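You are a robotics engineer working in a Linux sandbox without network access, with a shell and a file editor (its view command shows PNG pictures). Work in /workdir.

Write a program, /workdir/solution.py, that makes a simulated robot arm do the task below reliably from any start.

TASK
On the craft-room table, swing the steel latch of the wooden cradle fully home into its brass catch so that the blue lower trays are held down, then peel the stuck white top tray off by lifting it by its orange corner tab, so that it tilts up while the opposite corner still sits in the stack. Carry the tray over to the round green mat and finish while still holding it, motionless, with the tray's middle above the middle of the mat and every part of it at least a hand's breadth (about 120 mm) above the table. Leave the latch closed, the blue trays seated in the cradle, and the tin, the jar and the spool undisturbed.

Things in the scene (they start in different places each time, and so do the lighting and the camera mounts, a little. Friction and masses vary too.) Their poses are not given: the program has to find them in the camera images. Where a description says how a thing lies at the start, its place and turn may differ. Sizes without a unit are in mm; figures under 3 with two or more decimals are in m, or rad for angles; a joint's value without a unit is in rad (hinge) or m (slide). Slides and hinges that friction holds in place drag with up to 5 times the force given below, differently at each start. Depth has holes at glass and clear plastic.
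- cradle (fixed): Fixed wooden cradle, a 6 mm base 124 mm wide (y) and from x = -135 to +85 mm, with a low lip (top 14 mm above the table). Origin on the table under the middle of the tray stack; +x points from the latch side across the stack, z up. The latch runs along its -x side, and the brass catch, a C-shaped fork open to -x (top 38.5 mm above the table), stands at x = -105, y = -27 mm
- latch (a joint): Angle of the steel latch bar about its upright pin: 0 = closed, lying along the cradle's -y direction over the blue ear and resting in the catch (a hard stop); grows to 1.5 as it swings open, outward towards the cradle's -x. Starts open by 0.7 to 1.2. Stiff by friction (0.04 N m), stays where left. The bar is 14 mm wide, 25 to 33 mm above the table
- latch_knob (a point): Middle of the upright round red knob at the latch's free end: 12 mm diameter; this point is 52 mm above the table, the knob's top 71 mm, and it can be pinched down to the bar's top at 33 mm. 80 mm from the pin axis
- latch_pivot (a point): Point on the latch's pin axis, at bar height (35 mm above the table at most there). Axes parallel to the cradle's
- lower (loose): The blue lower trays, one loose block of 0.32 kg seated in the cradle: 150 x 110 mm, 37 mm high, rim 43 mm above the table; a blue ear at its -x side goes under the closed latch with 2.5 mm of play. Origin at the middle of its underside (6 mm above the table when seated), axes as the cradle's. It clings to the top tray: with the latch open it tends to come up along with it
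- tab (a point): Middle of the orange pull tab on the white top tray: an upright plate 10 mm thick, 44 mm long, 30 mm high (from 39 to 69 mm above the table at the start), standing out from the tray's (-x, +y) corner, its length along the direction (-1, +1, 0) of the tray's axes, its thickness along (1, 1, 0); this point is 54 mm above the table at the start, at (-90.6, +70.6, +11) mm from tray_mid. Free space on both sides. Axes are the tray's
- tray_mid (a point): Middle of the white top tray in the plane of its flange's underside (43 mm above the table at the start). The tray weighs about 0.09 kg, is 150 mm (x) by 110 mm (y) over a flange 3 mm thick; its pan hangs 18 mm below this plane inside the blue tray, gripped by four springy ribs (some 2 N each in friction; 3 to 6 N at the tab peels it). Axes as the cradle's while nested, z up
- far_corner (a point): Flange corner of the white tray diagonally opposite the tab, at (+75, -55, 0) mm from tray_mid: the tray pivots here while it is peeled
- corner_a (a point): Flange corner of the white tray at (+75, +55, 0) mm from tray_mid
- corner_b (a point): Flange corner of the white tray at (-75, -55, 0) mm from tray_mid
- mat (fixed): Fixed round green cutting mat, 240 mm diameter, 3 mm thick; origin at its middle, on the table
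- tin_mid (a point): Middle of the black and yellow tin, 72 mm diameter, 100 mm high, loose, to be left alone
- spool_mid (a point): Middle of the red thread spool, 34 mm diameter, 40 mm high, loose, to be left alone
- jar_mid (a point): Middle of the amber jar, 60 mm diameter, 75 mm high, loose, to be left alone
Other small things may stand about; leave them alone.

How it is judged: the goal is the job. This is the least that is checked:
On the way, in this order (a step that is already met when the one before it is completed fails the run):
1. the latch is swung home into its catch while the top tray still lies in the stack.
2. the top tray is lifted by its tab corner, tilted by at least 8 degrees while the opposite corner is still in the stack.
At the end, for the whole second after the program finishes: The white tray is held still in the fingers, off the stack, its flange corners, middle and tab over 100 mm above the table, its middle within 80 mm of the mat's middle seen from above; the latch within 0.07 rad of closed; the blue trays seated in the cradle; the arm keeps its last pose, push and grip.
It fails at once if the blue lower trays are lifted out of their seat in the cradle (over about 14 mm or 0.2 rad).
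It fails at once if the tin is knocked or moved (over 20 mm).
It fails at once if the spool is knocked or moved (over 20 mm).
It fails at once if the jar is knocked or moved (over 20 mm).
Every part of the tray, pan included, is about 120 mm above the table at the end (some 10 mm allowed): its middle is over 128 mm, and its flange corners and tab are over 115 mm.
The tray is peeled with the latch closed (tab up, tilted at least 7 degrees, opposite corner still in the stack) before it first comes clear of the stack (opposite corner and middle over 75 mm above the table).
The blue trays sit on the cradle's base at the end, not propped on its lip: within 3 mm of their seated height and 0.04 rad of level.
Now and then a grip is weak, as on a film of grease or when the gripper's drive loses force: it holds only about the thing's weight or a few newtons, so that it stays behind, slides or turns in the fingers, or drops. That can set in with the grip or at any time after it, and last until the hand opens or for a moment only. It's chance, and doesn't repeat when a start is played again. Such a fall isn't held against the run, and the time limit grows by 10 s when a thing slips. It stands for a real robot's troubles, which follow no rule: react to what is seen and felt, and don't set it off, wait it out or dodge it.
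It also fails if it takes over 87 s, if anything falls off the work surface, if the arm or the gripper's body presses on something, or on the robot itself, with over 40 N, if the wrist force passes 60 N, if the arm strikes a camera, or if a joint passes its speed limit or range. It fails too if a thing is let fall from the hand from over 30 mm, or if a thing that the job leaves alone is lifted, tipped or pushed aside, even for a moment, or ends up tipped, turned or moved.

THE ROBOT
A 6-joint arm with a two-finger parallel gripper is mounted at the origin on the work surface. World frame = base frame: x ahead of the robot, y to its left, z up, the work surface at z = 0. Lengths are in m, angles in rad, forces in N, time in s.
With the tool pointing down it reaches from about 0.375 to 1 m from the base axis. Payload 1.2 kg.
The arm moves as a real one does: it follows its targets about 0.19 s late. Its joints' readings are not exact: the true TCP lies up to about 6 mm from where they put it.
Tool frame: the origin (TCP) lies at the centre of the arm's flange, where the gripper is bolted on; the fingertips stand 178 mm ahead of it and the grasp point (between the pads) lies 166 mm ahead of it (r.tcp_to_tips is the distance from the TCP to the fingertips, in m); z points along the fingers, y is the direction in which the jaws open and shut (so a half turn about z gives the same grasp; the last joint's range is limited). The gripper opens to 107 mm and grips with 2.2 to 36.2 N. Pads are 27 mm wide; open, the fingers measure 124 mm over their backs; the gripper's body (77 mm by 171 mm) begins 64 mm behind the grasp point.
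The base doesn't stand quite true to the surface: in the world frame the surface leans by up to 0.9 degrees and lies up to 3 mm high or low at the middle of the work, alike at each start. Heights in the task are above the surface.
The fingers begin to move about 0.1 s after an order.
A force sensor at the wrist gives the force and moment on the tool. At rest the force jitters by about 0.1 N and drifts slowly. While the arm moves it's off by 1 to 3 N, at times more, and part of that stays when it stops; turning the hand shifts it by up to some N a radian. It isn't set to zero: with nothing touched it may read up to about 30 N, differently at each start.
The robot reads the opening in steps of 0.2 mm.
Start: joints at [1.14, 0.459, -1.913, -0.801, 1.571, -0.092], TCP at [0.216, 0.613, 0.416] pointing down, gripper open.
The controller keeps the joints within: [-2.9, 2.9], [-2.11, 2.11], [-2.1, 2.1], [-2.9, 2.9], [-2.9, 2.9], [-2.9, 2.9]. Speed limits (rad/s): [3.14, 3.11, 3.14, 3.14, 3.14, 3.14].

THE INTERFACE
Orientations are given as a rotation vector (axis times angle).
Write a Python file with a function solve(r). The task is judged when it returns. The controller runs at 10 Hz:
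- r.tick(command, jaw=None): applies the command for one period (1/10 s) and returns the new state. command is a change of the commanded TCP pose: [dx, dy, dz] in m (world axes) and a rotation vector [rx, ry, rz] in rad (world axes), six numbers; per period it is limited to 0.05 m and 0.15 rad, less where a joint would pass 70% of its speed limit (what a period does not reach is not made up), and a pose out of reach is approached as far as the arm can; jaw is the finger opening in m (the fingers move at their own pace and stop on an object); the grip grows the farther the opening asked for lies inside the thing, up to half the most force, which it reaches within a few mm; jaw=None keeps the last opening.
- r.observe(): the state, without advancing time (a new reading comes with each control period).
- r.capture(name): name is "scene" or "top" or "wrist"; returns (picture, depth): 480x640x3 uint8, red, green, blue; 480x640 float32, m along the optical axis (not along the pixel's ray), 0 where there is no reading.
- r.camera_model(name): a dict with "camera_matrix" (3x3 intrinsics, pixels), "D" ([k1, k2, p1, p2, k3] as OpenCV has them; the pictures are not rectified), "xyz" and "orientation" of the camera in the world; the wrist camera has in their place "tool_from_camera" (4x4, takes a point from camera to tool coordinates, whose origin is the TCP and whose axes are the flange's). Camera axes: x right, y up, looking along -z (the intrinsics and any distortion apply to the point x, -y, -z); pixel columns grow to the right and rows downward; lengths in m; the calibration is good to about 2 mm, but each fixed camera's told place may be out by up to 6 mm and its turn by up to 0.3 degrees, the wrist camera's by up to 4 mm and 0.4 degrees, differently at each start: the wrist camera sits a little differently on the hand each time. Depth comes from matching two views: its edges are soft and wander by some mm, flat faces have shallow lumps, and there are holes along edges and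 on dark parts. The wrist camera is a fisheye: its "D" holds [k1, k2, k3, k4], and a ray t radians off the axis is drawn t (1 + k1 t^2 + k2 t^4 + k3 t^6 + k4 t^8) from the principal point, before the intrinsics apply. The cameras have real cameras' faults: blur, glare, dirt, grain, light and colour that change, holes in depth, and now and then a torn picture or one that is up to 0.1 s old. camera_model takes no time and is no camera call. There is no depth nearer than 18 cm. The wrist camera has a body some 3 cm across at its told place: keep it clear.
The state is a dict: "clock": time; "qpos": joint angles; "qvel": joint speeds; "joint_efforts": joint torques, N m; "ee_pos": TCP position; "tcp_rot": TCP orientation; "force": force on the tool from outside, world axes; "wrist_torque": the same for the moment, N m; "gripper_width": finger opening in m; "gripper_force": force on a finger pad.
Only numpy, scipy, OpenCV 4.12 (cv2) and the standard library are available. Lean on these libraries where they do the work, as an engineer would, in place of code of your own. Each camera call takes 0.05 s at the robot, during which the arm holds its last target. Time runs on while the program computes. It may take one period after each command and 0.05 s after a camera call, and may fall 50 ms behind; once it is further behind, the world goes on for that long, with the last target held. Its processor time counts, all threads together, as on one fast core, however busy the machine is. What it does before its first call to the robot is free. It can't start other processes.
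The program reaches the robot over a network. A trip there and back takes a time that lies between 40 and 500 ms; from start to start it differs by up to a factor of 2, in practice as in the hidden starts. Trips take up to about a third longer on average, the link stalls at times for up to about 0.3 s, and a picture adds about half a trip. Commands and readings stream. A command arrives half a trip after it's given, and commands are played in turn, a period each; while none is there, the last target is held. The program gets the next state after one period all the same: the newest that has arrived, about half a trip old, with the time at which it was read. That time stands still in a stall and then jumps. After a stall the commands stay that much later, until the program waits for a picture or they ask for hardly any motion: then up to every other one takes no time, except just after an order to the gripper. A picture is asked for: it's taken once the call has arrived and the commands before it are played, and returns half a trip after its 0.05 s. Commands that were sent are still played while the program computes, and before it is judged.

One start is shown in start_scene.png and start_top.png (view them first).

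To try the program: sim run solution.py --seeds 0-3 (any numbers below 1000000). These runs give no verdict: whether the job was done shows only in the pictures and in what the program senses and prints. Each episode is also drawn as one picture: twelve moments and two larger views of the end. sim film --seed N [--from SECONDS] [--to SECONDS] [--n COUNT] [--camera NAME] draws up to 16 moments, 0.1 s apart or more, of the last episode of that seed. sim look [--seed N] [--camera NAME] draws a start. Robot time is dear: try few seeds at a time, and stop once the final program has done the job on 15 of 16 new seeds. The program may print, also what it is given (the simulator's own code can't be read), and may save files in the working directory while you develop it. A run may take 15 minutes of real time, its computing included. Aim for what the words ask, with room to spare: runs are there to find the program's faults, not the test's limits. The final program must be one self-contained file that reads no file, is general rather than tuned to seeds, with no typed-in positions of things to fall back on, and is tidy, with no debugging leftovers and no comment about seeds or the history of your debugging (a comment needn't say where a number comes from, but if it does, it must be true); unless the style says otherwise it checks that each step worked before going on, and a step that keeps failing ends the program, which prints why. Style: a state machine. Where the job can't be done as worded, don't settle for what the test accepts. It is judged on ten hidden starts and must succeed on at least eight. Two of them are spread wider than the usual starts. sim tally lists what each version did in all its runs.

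View /workdir/start_scene.png

View /workdir/start_top.png

```bash
cd /workdir; ls -la; sim --help; sim run --help; sim film --help; sim look --help; nproc; python3 -c "import numpy, scipy, cv2; print(numpy.__version__, scipy.__version__, cv2.__version__)"; pip list 2>/dev/null
```

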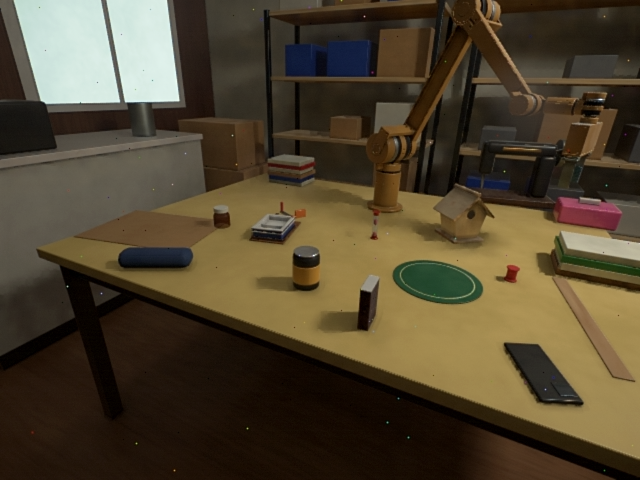

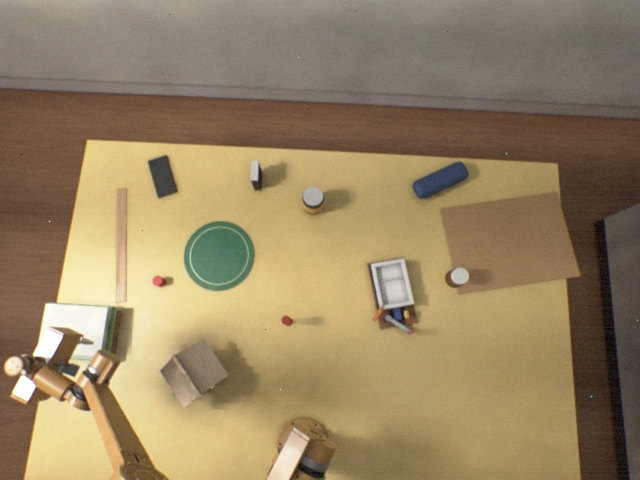

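```text
total 772
drwxr-xr-x  3 agent agent   4096 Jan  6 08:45 .
drwxr-xr-x 23 root  root    4096 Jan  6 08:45 ..
drwxr-xr-x  2 agent agent   4096 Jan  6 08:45 pics
-rw-r--r--  1 agent agent 359466 Jan  1  1970 start_scene.png
-rw-r--r--  1 agent agent 414511 Jan  1  1970 start_top.png
usage: sim [-h] {run,look,film,tally} ...

positional arguments:
  {run,look,film,tally}

options:
  -h, --help            show this help message and exit
usage: sim run [-h] [--seeds SEEDS] [--film] program

positional arguments:
  program

options:
  -h, --help     show this help message and exit
  --seeds SEEDS
  --film
usage: sim film [-h] [--seed SEED] [--from START] [--to STOP] [--n N]
                [--camera CAMERA]

options:
  -h, --help       show this help message and exit
  --seed SEED
  --from START
  --to STOP
  --n N
  --camera CAMERA
usage: sim look [-h] [--seed SEED] [--camera CAMERA]

options:
  -h, --help       show this help message and exit
  --seed SEED
  --camera CAMERA
4
2.3.5 1.16.1 4.12.0
```

```bash
cd /workdir; mkdir -p d; cat > probe.py <<'E'
import numpy as np, cv2, pickle, time
def solve(r):
    s=r.observe(); print(s); print(r.tcp_to_tips, [a for a in dir(r) if not a.startswith('_')])
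    out={'s':s}
    for n in ['scene','top','wrist']:
        m=r.camera_model(n); print(n,m)
        out[n]=(m,)+tuple(r.capture(n)); print(r.observe()['clock'])
    pickle.dump(out,open('d/start_%d.pkl'%(time.time()*1000%1e8),'wb'))
E
sim run probe.py --seeds 0-5; ls d pics
```

```text
seed 0: ran (1.73 s)
  peaks (forces smoothed over 0.04 s; joint_speed as a share of its limit): {'wrist_N': 0.02, 'joint_speed': 0.0}
  printed:
    {'clock': 0.0, 'qpos': array([ 1.13958091,  0.45850622, -1.91288692, -0.80002977,  1.57080786,
           -0.09246043]), 'qvel': array([ 0.0004923 , -0.00048924, -0.00086421,  0.00019061, -0.00052558,
           -0.00036338]), 'joint_efforts': array([-2.00277995e-01, -2.32722997e+01,  8.94007495e+00, -1.95510519e+00,
           -1.09503507e-02,  1.26151985e-03]), 'ee_pos': array([0.21604607, 0.6130251 , 0.41601651]), 'tcp_rot': array([ 2.56389477e+00,  1.81502862e+00, -7.80387669e-04]), 'force': array([  4.8342786 ,   9.17518546, -15.3610164 ]), 'wrist_torque': array([ 0.22464789, -0.28547019, -0.09856078]), 'gripper_force': 0.0, 'gripper_width': 0.106774}
    0.1776 ['IKError', 'camera_model', 'capture', 'observe', 'tcp_to_tips', 'tick']
    scene {'camera_matrix': array([[350.07333333,   0.        , 318.3       ],
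           [  0.        , 350.07333333, 240.21333333],
           [  0.        ,   0.        ,   1.        ]]), 'D': array([0., 0., 0., 0., 0.]), 'xyz': array([1.49263199, 0.39220165, 0.49946837]), 'orientation': array([0.73455193, 1.1181232 , 1.76449455])}
    0.1167
    top {'camera_matrix': array([[434.11,   0.  , 315.58],
           [  0.  , 433.57, 241.48],
           [  0.  ,   0.  ,   1.  ]]), 'D': array([-0.05518,  0.06231, -0.00017,  0.00153, -0.02112]), 'xyz': array([ 0.3229688 , -0.03660709,  1.40855699]), 'orientation': array([ 0.17673301, -0.1643052 , -1.58654221])}
    0.2583
    wrist {'camera_matrix': array([[419.3,   0. , 319.5],
           [  0. , 419. , 239.5],
           [  0. ,   0. ,   1. ]]), 'D': array([-0.012,  0.   ,  0.   ,  0.   ]), 'tool_from_camera': array([[ 4.45754532e-04,  9.59283381e-01,  2.82445033e-01,
             7.85724573e-02],
           [ 9.99999103e-01, -7.08608100e-05, -1.33752940e-03,
            -2.35042776e-02],
           [-1.26305544e-03,  2.82445376e-01, -9.59282552e-01,
             2.04675010e-02],
           [ 0.00000000e+00,  0.00000000e+00,  0.00000000e+00,
             1.00000000e+00]])}
    0.4083
seed 1: ran (1.81 s)
  peaks (forces smoothed over 0.04 s; joint_speed as a share of its limit): {'wrist_N': 0.02, 'joint_speed': 0.0}
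  printed:
    {'clock': 0.0, 'qpos': array([ 1.13960921,  0.45853215, -1.91292639, -0.80005793,  1.57081585,
           -0.09238558]), 'qvel': array([-2.20918176e-04,  1.35346349e-05, -7.12094174e-04,  5.76935613e-04,
            1.45909580e-03,  5.36543871e-04]), 'joint_efforts': array([-1.99513812e-01, -2.32769207e+01,  8.94181908e+00, -1.95458185e+00,
           -7.05624109e-03,  3.13356071e-03]), 'ee_pos': array([0.2160254 , 0.61302477, 0.41598758]), 'tcp_rot': array([ 2.56392744e+00,  1.81496217e+00, -8.37278418e-04]), 'force': array([ 1.33420681, -8.82989093, -3.96328305]), 'wrist_torque': array([-0.08608892,  0.04048896, -0.10110634]), 'gripper_force': 0.0, 'gripper_width': 0.106774}
    0.1776 ['IKError', 'camera_model', 'capture', 'observe', 'tcp_to_tips', 'tick']
    scene {'camera_matrix': array([[350.07333333,   0.        , 318.3       ],
           [  0.        , 350.07333333, 240.21333333],
           [  0.        ,   0.        ,   1.        ]]), 'D': array([0., 0., 0., 0., 0.]), 'xyz': array([1.49511985, 0.37110007, 0.46090032]), 'orientation': array([0.76105195, 1.12359352, 1.73003528])}
    0.125
    top {'camera_matrix': array([[434.11,   0.  , 315.58],
           [  0.  , 433.57, 241.48],
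           [  0.  ,   0.  ,   1.  ]]), 'D': array([-0.05518,  0.06231, -0.00017,  0.00153, -0.02112]), 'xyz': array([ 0.30563093, -0.02620634,  1.42983986]), 'orientation': array([ 0.18649859, -0.16493236, -1.60119265])}
    0.3
    wrist {'camera_matrix': array([[419.3,   0. , 319.5],
           [  0. , 419. , 239.5],
           [  0. ,   0. ,   1. ]]), 'D': array([-0.012,  0.   ,  0.   ,  0.   ]), 'tool_from_camera': array([[ 4.45754532e-04,  9.59283381e-01,  2.82445033e-01,
             7.85727858e-02],
           [ 9.99999103e-01, -7.08608100e-05, -1.33752940e-03,
            -2.35061415e-02],
           [-1.26305544e-03,  2.82445376e-01, -9.59282552e-01,
             2.04635188e-02],
           [ 0.00000000e+00,  0.00000000e+00,  0.00000000e+00,
             1.00000000e+00]])}
    0.4667
seed 2: ran (1.82 s)
  peaks (forces smoothed over 0.04 s; joint_speed as a share of its limit): {'wrist_N': 0.02, 'joint_speed': 0.0}
  printed:
    {'clock': 0.0, 'qpos': array([ 1.1396473 ,  0.45853312, -1.91290819, -0.8000324 ,  1.57078506,
           -0.09236288]), 'qvel': array([-0.00034953, -0.0006304 ,  0.0008245 ,  0.00099198,  0.00095935,
           -0.00112175]), 'joint_efforts': array([-2.00265336e-01, -2.32800270e+01,  8.93993724e+00, -1.95517544e+00,
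           -1.06305921e-02, -2.68649528e-03]), 'ee_pos': array([0.21600519, 0.61303685, 0.41599063]), 'tcp_rot': array([ 2.56388831e+00,  1.81496409e+00, -8.24363100e-04]), 'force': array([ -0.36248626,  -3.29656395, -13.20447603]), 'wrist_torque': array([ 0.11408977,  0.18112749, -0.04662783]), 'gripper_force': 0.0, 'gripper_width': 0.106774}
    0.1776 ['IKError', 'camera_model', 'capture', 'observe', 'tcp_to_tips', 'tick']
    scene {'camera_matrix': array([[350.07333333,   0.        , 318.3       ],
           [  0.        , 350.07333333, 240.21333333],
           [  0.        ,   0.        ,   1.        ]]), 'D': array([0., 0., 0., 0., 0.]), 'xyz': array([1.51182688, 0.39847447, 0.48513515]), 'orientation': array([0.71006717, 1.14338997, 1.74652663])}
    0.1333
    top {'camera_matrix': array([[434.11,   0.  , 315.58],
           [  0.  , 433.57, 241.48],
           [  0.  ,   0.  ,   1.  ]]), 'D': array([-0.05518,  0.06231, -0.00017,  0.00153, -0.02112]), 'xyz': array([ 0.31710268, -0.00929431,  1.43519572]), 'orientation': array([ 0.17171119, -0.17781729, -1.64248147])}
    0.3
    wrist {'camera_matrix': array([[419.3,   0. , 319.5],
           [  0. , 419. , 239.5],
           [  0. ,   0. ,   1. ]]), 'D': array([-0.012,  0.   ,  0.   ,  0.   ]), 'tool_from_camera': array([[ 4.45754532e-04,  9.59283381e-01,  2.82445033e-01,
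             7.85674769e-02],
           [ 9.99999103e-01, -7.08608100e-05, -1.33752940e-03,
            -2.35112880e-02],
           [-1.26305544e-03,  2.82445376e-01, -9.59282552e-01,
             2.04601811e-02],
           [ 0.00000000e+00,  0.00000000e+00,  0.00000000e+00,
             1.00000000e+00]])}
    0.475
seed 3: ran (1.72 s)
  peaks (forces smoothed over 0.04 s; joint_speed as a share of its limit): {'wrist_N': 0.02, 'joint_speed': 0.0}
  printed:
    {'clock': 0.0, 'qpos': array([ 1.13961985,  0.45852802, -1.91293645, -0.80003562,  1.57085393,
           -0.09240049]), 'qvel': array([-0.00051939,  0.00034704,  0.00028151,  0.00119729,  0.00013066,
           -0.00087955]), 'joint_efforts': array([-2.03214774e-01, -2.32852459e+01,  8.93914334e+00, -1.95122190e+00,
           -8.96767281e-03, -6.53423117e-04]), 'ee_pos': array([0.21601553, 0.61302347, 0.41598261]), 'tcp_rot': array([ 2.56391964e+00,  1.81500579e+00, -9.05622355e-04]), 'force': array([4.35594826, 0.04592938, 0.53071114]), 'wrist_torque': array([-0.00500735, -0.05642912, -0.02336929]), 'gripper_force': 0.0, 'gripper_width': 0.106774}
    0.1776 ['IKError', 'camera_model', 'capture', 'observe', 'tcp_to_tips', 'tick']
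    scene {'camera_matrix': array([[350.07333333,   0.        , 318.3       ],
           [  0.        , 350.07333333, 240.21333333],
           [  0.        ,   0.        ,   1.        ]]), 'D': array([0., 0., 0., 0., 0.]), 'xyz': array([1.51106036, 0.38302387, 0.48629083]), 'orientation': array([0.72600104, 1.12860666, 1.748454  ])}
    0.1167
    top {'camera_matrix': array([[434.11,   0.  , 315.58],
           [  0.  , 433.57, 241.48],
           [  0.  ,   0.  ,   1.  ]]), 'D': array([-0.05518,  0.06231, -0.00017,  0.00153, -0.02112]), 'xyz': array([ 0.33013868, -0.02609898,  1.4358662 ]), 'orientation': array([ 0.15765467, -0.14467794, -1.48743072])}
    0.25
    wrist {'camera_matrix': array([[419.3,   0. , 319.5],
           [  0. , 419. , 239.5],
           [  0. ,   0. ,   1. ]]), 'D': array([-0.012,  0.   ,  0.   ,  0.   ]), 'tool_from_camera': array([[ 4.45754532e-04,  9.59283381e-01,  2.82445033e-01,
             7.85712039e-02],
           [ 9.99999103e-01, -7.08608100e-05, -1.33752940e-03,
            -2.35064932e-02],
           [-1.26305544e-03,  2.82445376e-01, -9.59282552e-01,
             2.04648169e-02],
           [ 0.00000000e+00,  0.00000000e+00,  0.00000000e+00,
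             1.00000000e+00]])}
    0.3917
seed 4: ran (1.8 s)
  peaks (forces smoothed over 0.04 s; joint_speed as a share of its limit): {'wrist_N': 0.02, 'joint_speed': 0.0}
  printed:
    {'clock': 0.0, 'qpos': array([ 1.13961588,  0.45853334, -1.91291618, -0.80001293,  1.57082175,
           -0.09240242]), 'qvel': array([-1.36167533e-04,  7.59528384e-05, -1.24725679e-04,  1.59486779e-04,
           -1.41627443e-04, -1.18041413e-04]), 'joint_efforts': array([-2.00879902e-01, -2.32827612e+01,  8.93912755e+00, -1.95377797e+00,
           -1.37821144e-02, -2.07645745e-03]), 'ee_pos': array([0.21602175, 0.61302773, 0.41598415]), 'tcp_rot': array([ 2.56389559e+00,  1.81498485e+00, -8.90857751e-04]), 'force': array([-10.91292468,  -0.97044912,  -3.26782141]), 'wrist_torque': array([ 0.00810228,  0.33972517, -0.1088494 ]), 'gripper_force': 0.0, 'gripper_width': 0.106774}
    0.1776 ['IKError', 'camera_model', 'capture', 'observe', 'tcp_to_tips', 'tick']
    scene {'camera_matrix': array([[350.07333333,   0.        , 318.3       ],
           [  0.        , 350.07333333, 240.21333333],
           [  0.        ,   0.        ,   1.        ]]), 'D': array([0., 0., 0., 0., 0.]), 'xyz': array([1.50862973, 0.40810877, 0.48615403]), 'orientation': array([0.743377  , 1.14257839, 1.72928175])}
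    0.1333
    top {'camera_matrix': array([[434.11,   0.  , 315.58],
           [  0.  , 433.57, 241.48],
           [  0.  ,   0.  ,   1.  ]]), 'D': array([-0.05518,  0.06231, -0.00017,  0.00153, -0.02112]), 'xyz': array([ 0.30671346, -0.03933628,  1.43311379]), 'orientation': array([ 0.18385515, -0.16424165, -1.49316585])}
    0.3
    wrist {'camera_matrix': array([[419.3,   0. , 319.5],
           [  0. , 419. , 239.5],
           [  0. ,   0. ,   1. ]]), 'D': array([-0.012,  0.   ,  0.   ,  0.   ]), 'tool_from_camera': array([[ 4.45754532e-04,  9.59283381e-01,  2.82445033e-01,
             7.85745751e-02],
           [ 9.99999103e-01, -7.08608100e-05, -1.33752940e-03,
            -2.35051420e-02],
           [-1.26305544e-03,  2.82445376e-01, -9.59282552e-01,
             2.04632000e-02],
           [ 0.00000000e+00,  0.00000000e+00,  0.00000000e+00,
             1.00000000e+00]])}
    0.4667
seed 5: ran (1.77 s)
  peaks (forces smoothed over 0.04 s; joint_speed as a share of its limit): {'wrist_N': 0.02, 'joint_speed': 0.0}
  printed:
    {'clock': 0.0, 'qpos': array([ 1.13962198,  0.45850334, -1.91292354, -0.80007877,  1.57082713,
           -0.09243797]), 'qvel': array([ 0.00025681,  0.00092022, -0.00033419, -0.00030068,  0.00065227,
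           -0.00037959]), 'joint_efforts': array([-2.00531331e-01, -2.32892199e+01,  8.93559790e+00, -1.95215375e+00,
           -1.47279273e-02,  1.49255647e-03]), 'ee_pos': array([0.21601605, 0.6130253 , 0.41601062]), 'tcp_rot': array([ 2.56389772e+00,  1.81506653e+00, -7.74736068e-04]), 'force': array([  2.0512029 , -10.77424982,  -2.12418866]), 'wrist_torque': array([-0.65424676, -0.21422758,  0.44223249]), 'gripper_force': 0.0, 'gripper_width': 0.106774}
    0.1776 ['IKError', 'camera_model', 'capture', 'observe', 'tcp_to_tips', 'tick']
    scene {'camera_matrix': array([[350.07333333,   0.        , 318.3       ],
           [  0.        , 350.07333333, 240.21333333],
           [  0.        ,   0.        ,   1.        ]]), 'D': array([0., 0., 0., 0., 0.]), 'xyz': array([1.49885086, 0.38011204, 0.48519364]), 'orientation': array([0.75336671, 1.13565485, 1.77143679])}
    0.125
    top {'camera_matrix': array([[434.11,   0.  , 315.58],
           [  0.  , 433.57, 241.48],
           [  0.  ,   0.  ,   1.  ]]), 'D': array([-0.05518,  0.06231, -0.00017,  0.00153, -0.02112]), 'xyz': array([ 0.3155133 , -0.01429079,  1.4209192 ]), 'orientation': array([ 0.17078392, -0.16884773, -1.65160786])}
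    0.275
    wrist {'camera_matrix': array([[419.3,   0. , 319.5],
           [  0. , 419. , 239.5],
           [  0. ,   0. ,   1. ]]), 'D': array([-0.012,  0.   ,  0.   ,  0.   ]), 'tool_from_camera': array([[ 4.45754532e-04,  9.59283381e-01,  2.82445033e-01,
             7.85671605e-02],
           [ 9.99999103e-01, -7.08608100e-05, -1.33752940e-03,
            -2.35102213e-02],
           [-1.26305544e-03,  2.82445376e-01, -9.59282552e-01,
             2.04626496e-02],
           [ 0.00000000e+00,  0.00000000e+00,  0.00000000e+00,
             1.00000000e+00]])}
    0.4333
6 run
d:
start_25311261.pkl
start_25311284.pkl
start_25311409.pkl
start_25311448.pkl
start_25315480.pkl
start_25315482.pkl

pics:
```

```bash
cd /workdir; cat > v.py <<'E'
import pickle,glob,cv2,numpy as np
fs=sorted(glob.glob('d/start_*.pkl'))
D=[pickle.load(open(f,'rb')) for f in fs]
for n in ['top','wrist','scene']:
    im=[d[n][1][...,::-1] for d in D]
    cv2.imwrite(f'd/{n}.png',np.vstack([np.hstack(im[:3]),np.hstack(im[3:6])]))
d=D[0]
cv2.imwrite('d/dep.png',np.hstack([cv2.applyColorMap(np.clip((d[n][2]-a)/(b-a)*255,0,255).astype('u1'),cv2.COLORMAP_TURBO) for n,a,b in [('top',1.2,1.7),('wrist',0.1,0.7),('scene',.5,2)]]))
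E
python3 v.py
```

View /workdir/d/top.png

View /workdir/d/wrist.png

View /workdir/d/dep.png

View /workdir/d/scene.png

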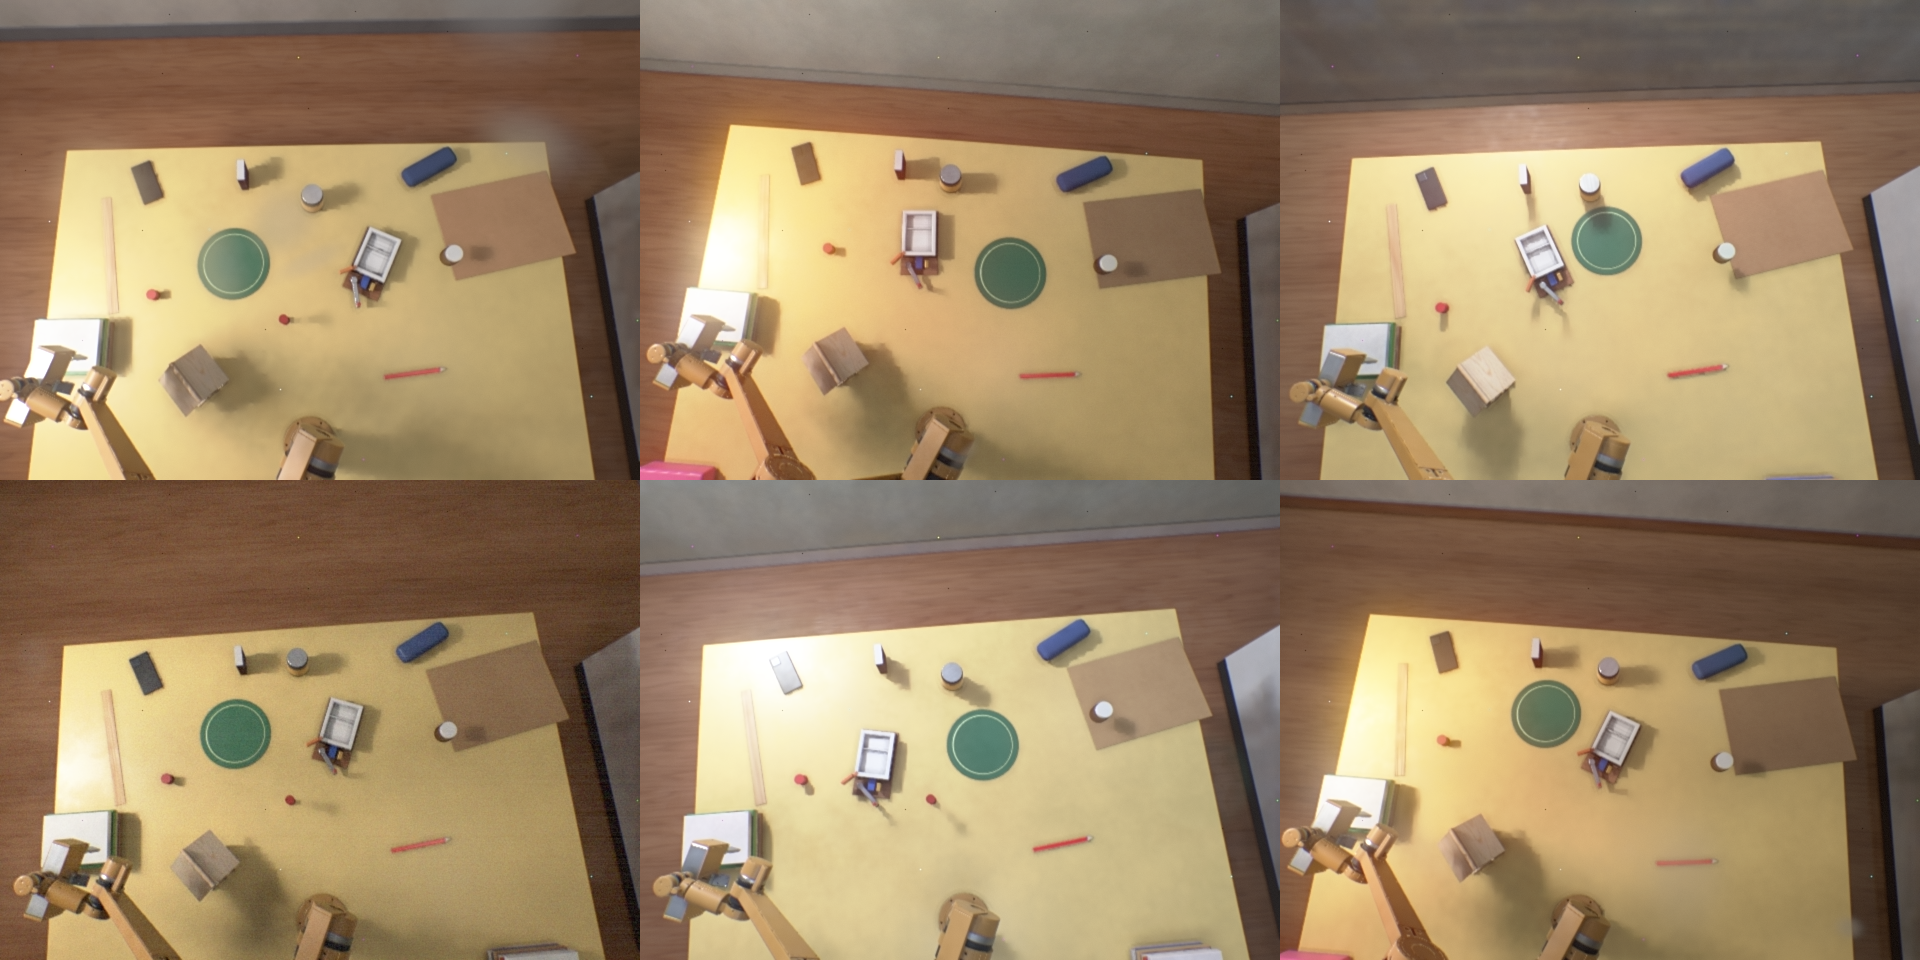

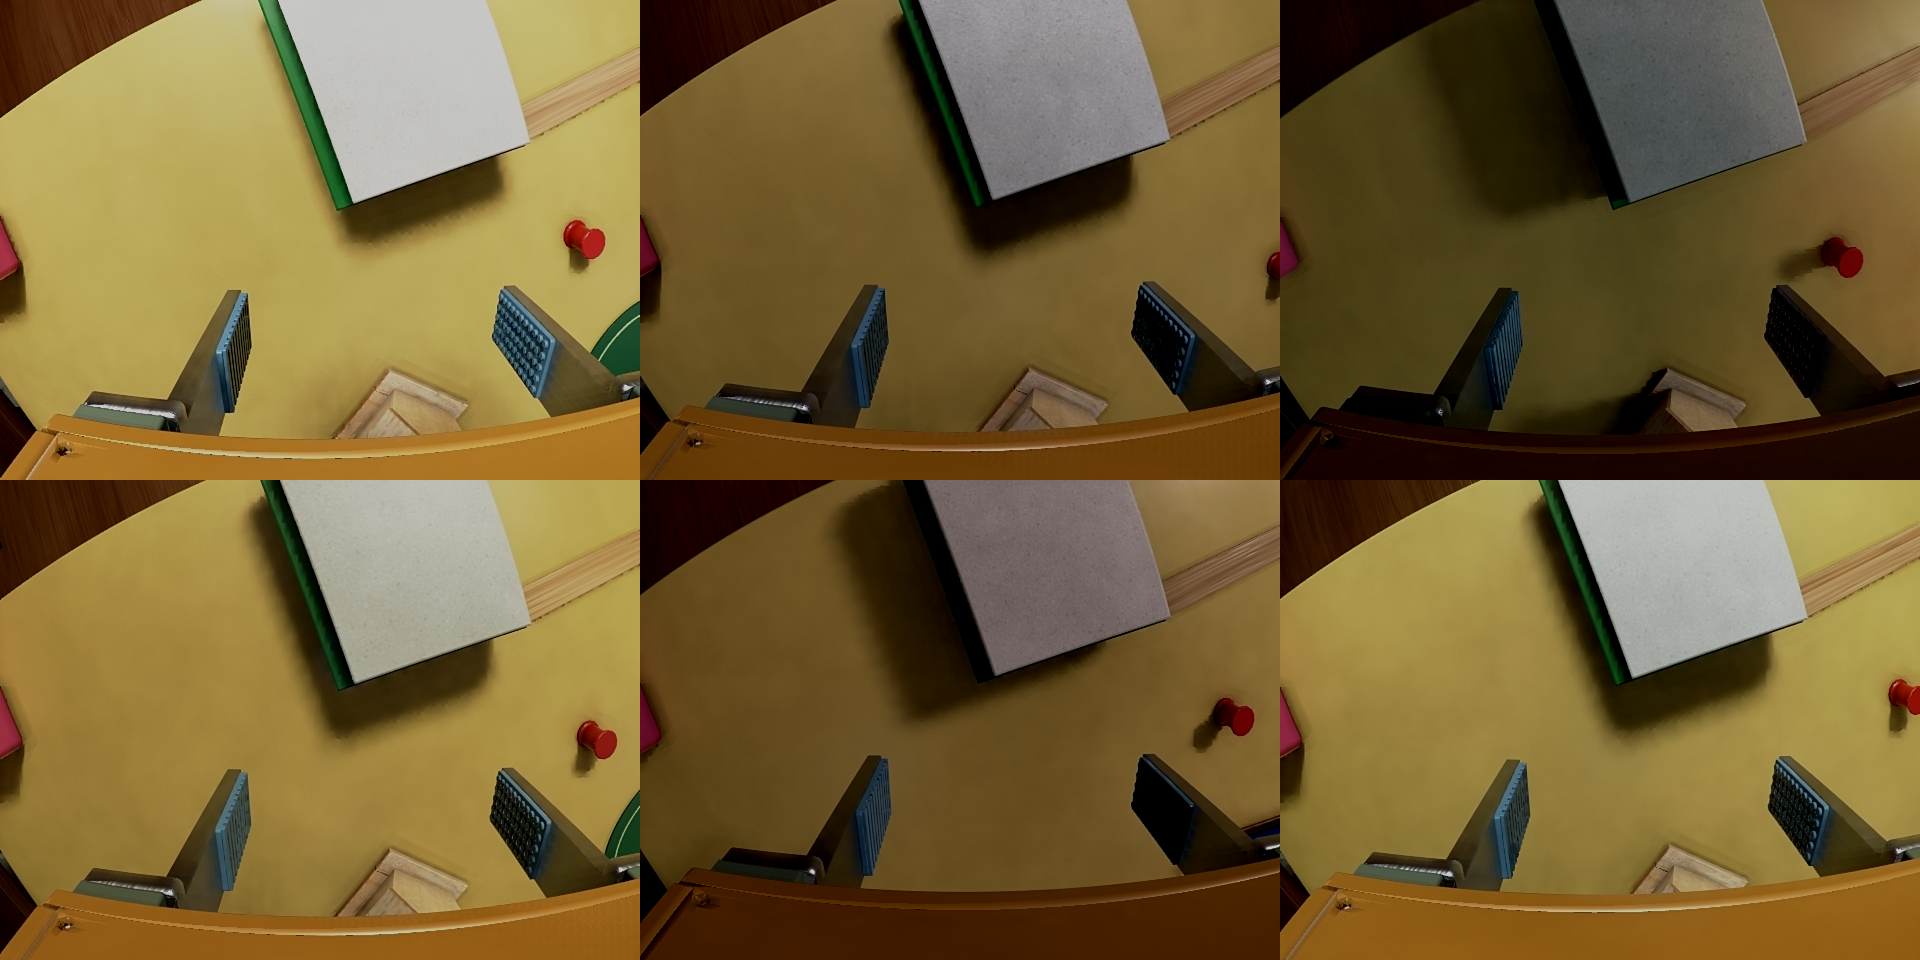

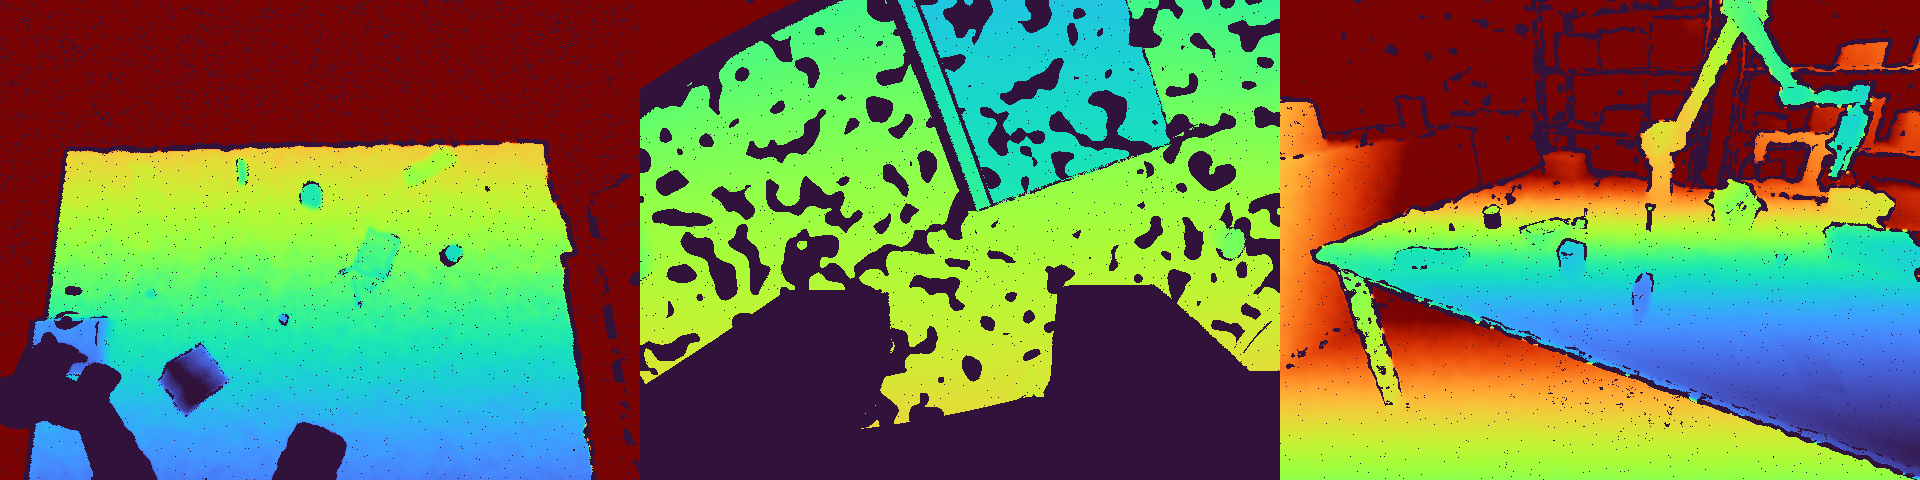

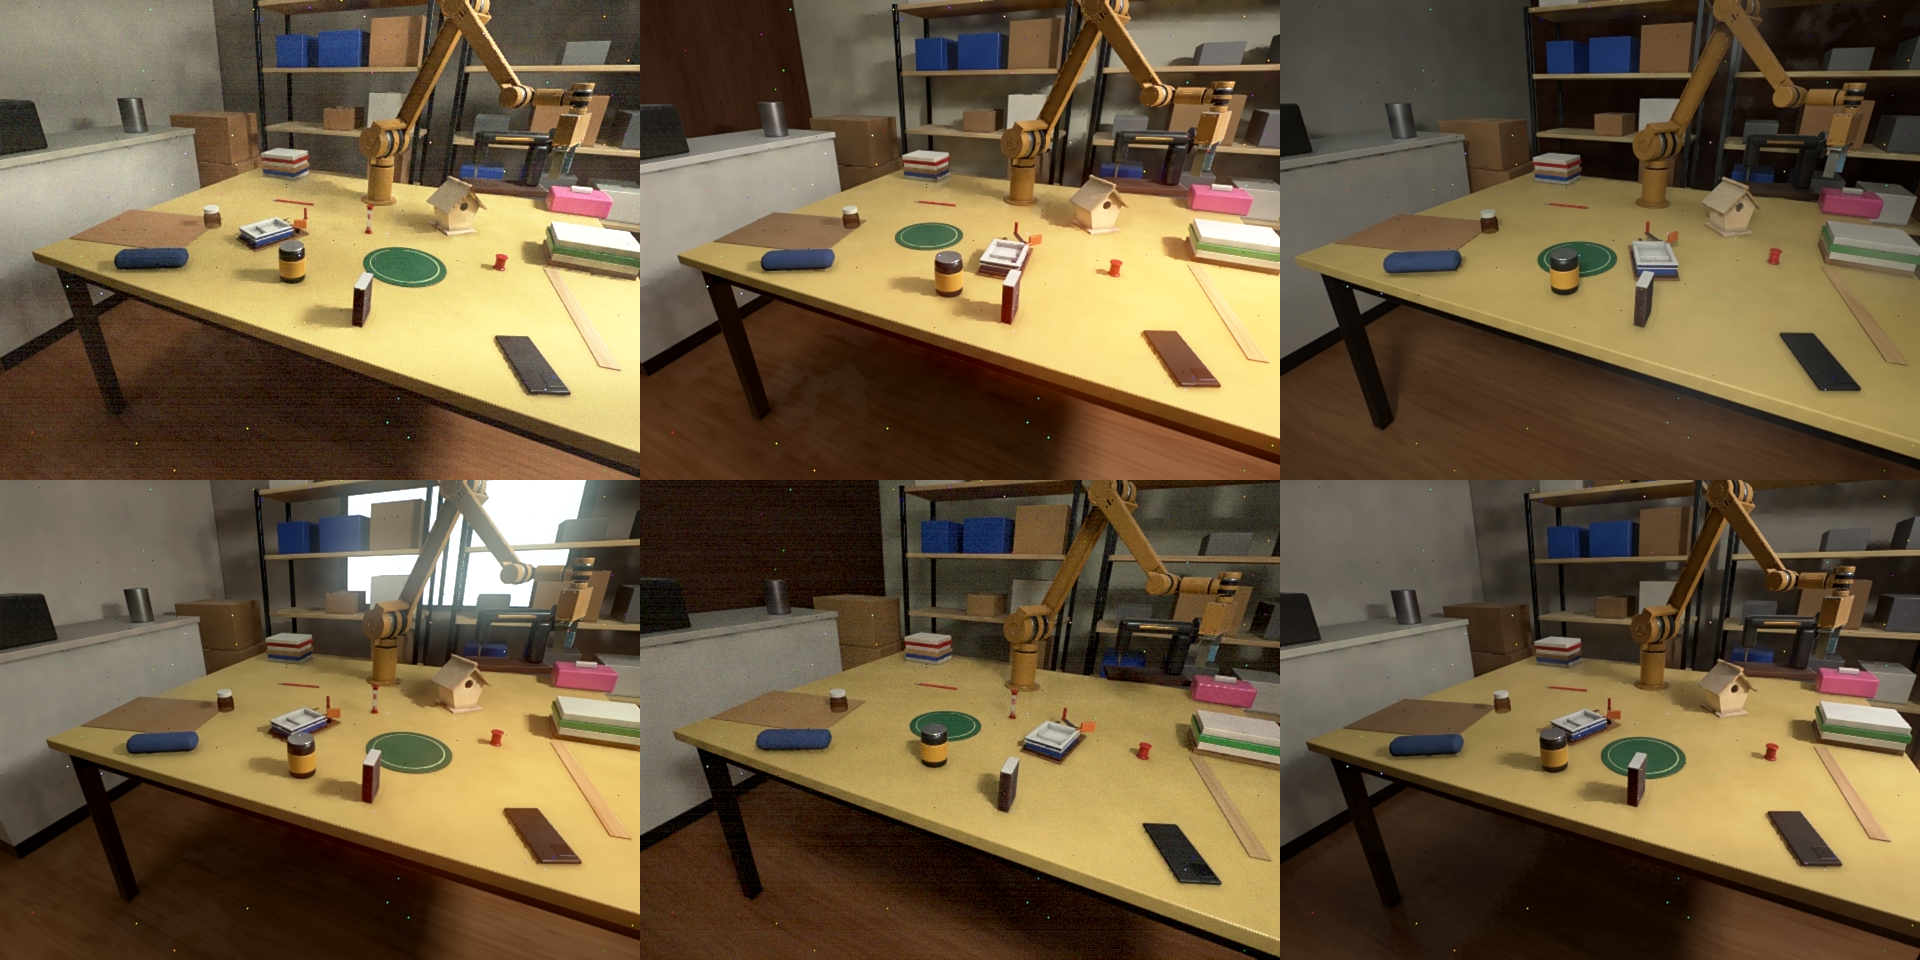

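```bash
cd /workdir; cat > lib.py <<'E'
import numpy as np, cv2
from scipy.spatial.transform import Rotation as Rot
FLIP=np.diag([1.,-1,-1])
class View:
    def __init__(s,m,rgb,depth,state=None):
        s.K=m['camera_matrix']; s.D=np.asarray(m['D'],float); s.rgb=rgb; s.depth=depth
        s.fish='tool_from_camera' in m
        if s.fish:
            T=m['tool_from_camera']; Rt=Rot.from_rotvec(state['tcp_rot']).as_matrix()
            s.R=Rt@T[:3,:3]@FLIP; s.t=state['ee_pos']+Rt@T[:3,3]
        else:
            s.R=Rot.from_rotvec(m['orientation']).as_matrix()@FLIP; s.t=np.array(m['xyz'])
    def project(s,P):
        P=np.asarray(P,float); c=((P.reshape(-1,3)-s.t)@s.R)
        z=np.zeros(3)
        if s.fish: uv=cv2.fisheye.distortPoints((c[:,:2]/c[:,2:])[None],s.K,s.D)
        else: uv=cv2.projectPoints(c,z,z,s.K,s.D)[0]
        return uv.reshape(P.shape[:-1]+(2,))
    def rays(s,uv):
        uv=np.asarray(uv,float); p=uv.reshape(-1,1,2)
        n=(cv2.fisheye.undistortPoints(p,s.K,s.D) if s.fish else cv2.undistortPoints(p,s.K,s.D)).reshape(-1,2)
        return (np.c_[n,np.ones(len(n))]@s.R.T).reshape(uv.shape[:-1]+(3,))
    def cloud(s):
        uv=np.dstack(np.meshgrid(np.arange(640),np.arange(480)))
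        return s.t+s.rays(uv)*s.depth[...,None]
    def onz(s,uv,z):
        d=s.rays(uv); return s.t+d*((z-s.t[2])/d[...,2:])
E
cat > v2.py <<'E'
import pickle,glob
from lib import *
fs=sorted(glob.glob('d/start_*.pkl'))
D=[pickle.load(open(f,'rb')) for f in fs]
rows=[]
for d in D:
    v=View(*d['top']); P=v.cloud(); ok=(v.depth>0)&(abs(P[...,2])<.02)&(P[...,0]>.2)&(abs(P[...,1])<.6)
    p=P[ok]; A=np.c_[p[:,:2],np.ones(len(p))]; c=np.linalg.lstsq(A,p[:,2],rcond=None)[0]; print(c,np.std(A@c-p[:,2]))
    X,Y=np.meshgrid(np.arange(.95,.25,-.002),np.arange(.45,-.45,-.002),indexing='ij')
    uv=v.project(np.dstack([X,Y,X*0+.04])).astype('f4')
    im=cv2.remap(v.rgb,uv,None,cv2.INTER_CUBIC)[...,::-1]
    H=np.where(v.depth>0,P[...,2]-P[...,0]*c[0]-P[...,1]*c[1]-c[2],-1).astype('f4')
    h=cv2.remap(H,uv,None,cv2.INTER_NEAREST)
    rows.append(np.hstack([im,cv2.applyColorMap(np.clip((h+.02)/.1*255,0,255).astype('u1'),cv2.COLORMAP_TURBO)]))
cv2.imwrite('d/o.png',np.hstack([np.vstack(rows[:3]),np.vstack(rows[3:])]))
E
python3 v2.py
```

View /workdir/d/o.png

```text
[-0.00653244  0.00916982  0.00509136] 0.004770974905350251
[-0.0084214   0.00345141  0.0135167 ] 0.004513713748294789
[-0.00809298  0.01231222  0.0066843 ] 0.004799130798600178
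[-0.00374663  0.00782022  0.00084893] 0.005113158748852876
[-0.00719849  0.00883591  0.00347748] 0.004915017458786385
[-0.0087438   0.00698707  0.00743442] 0.004897671065123987
```

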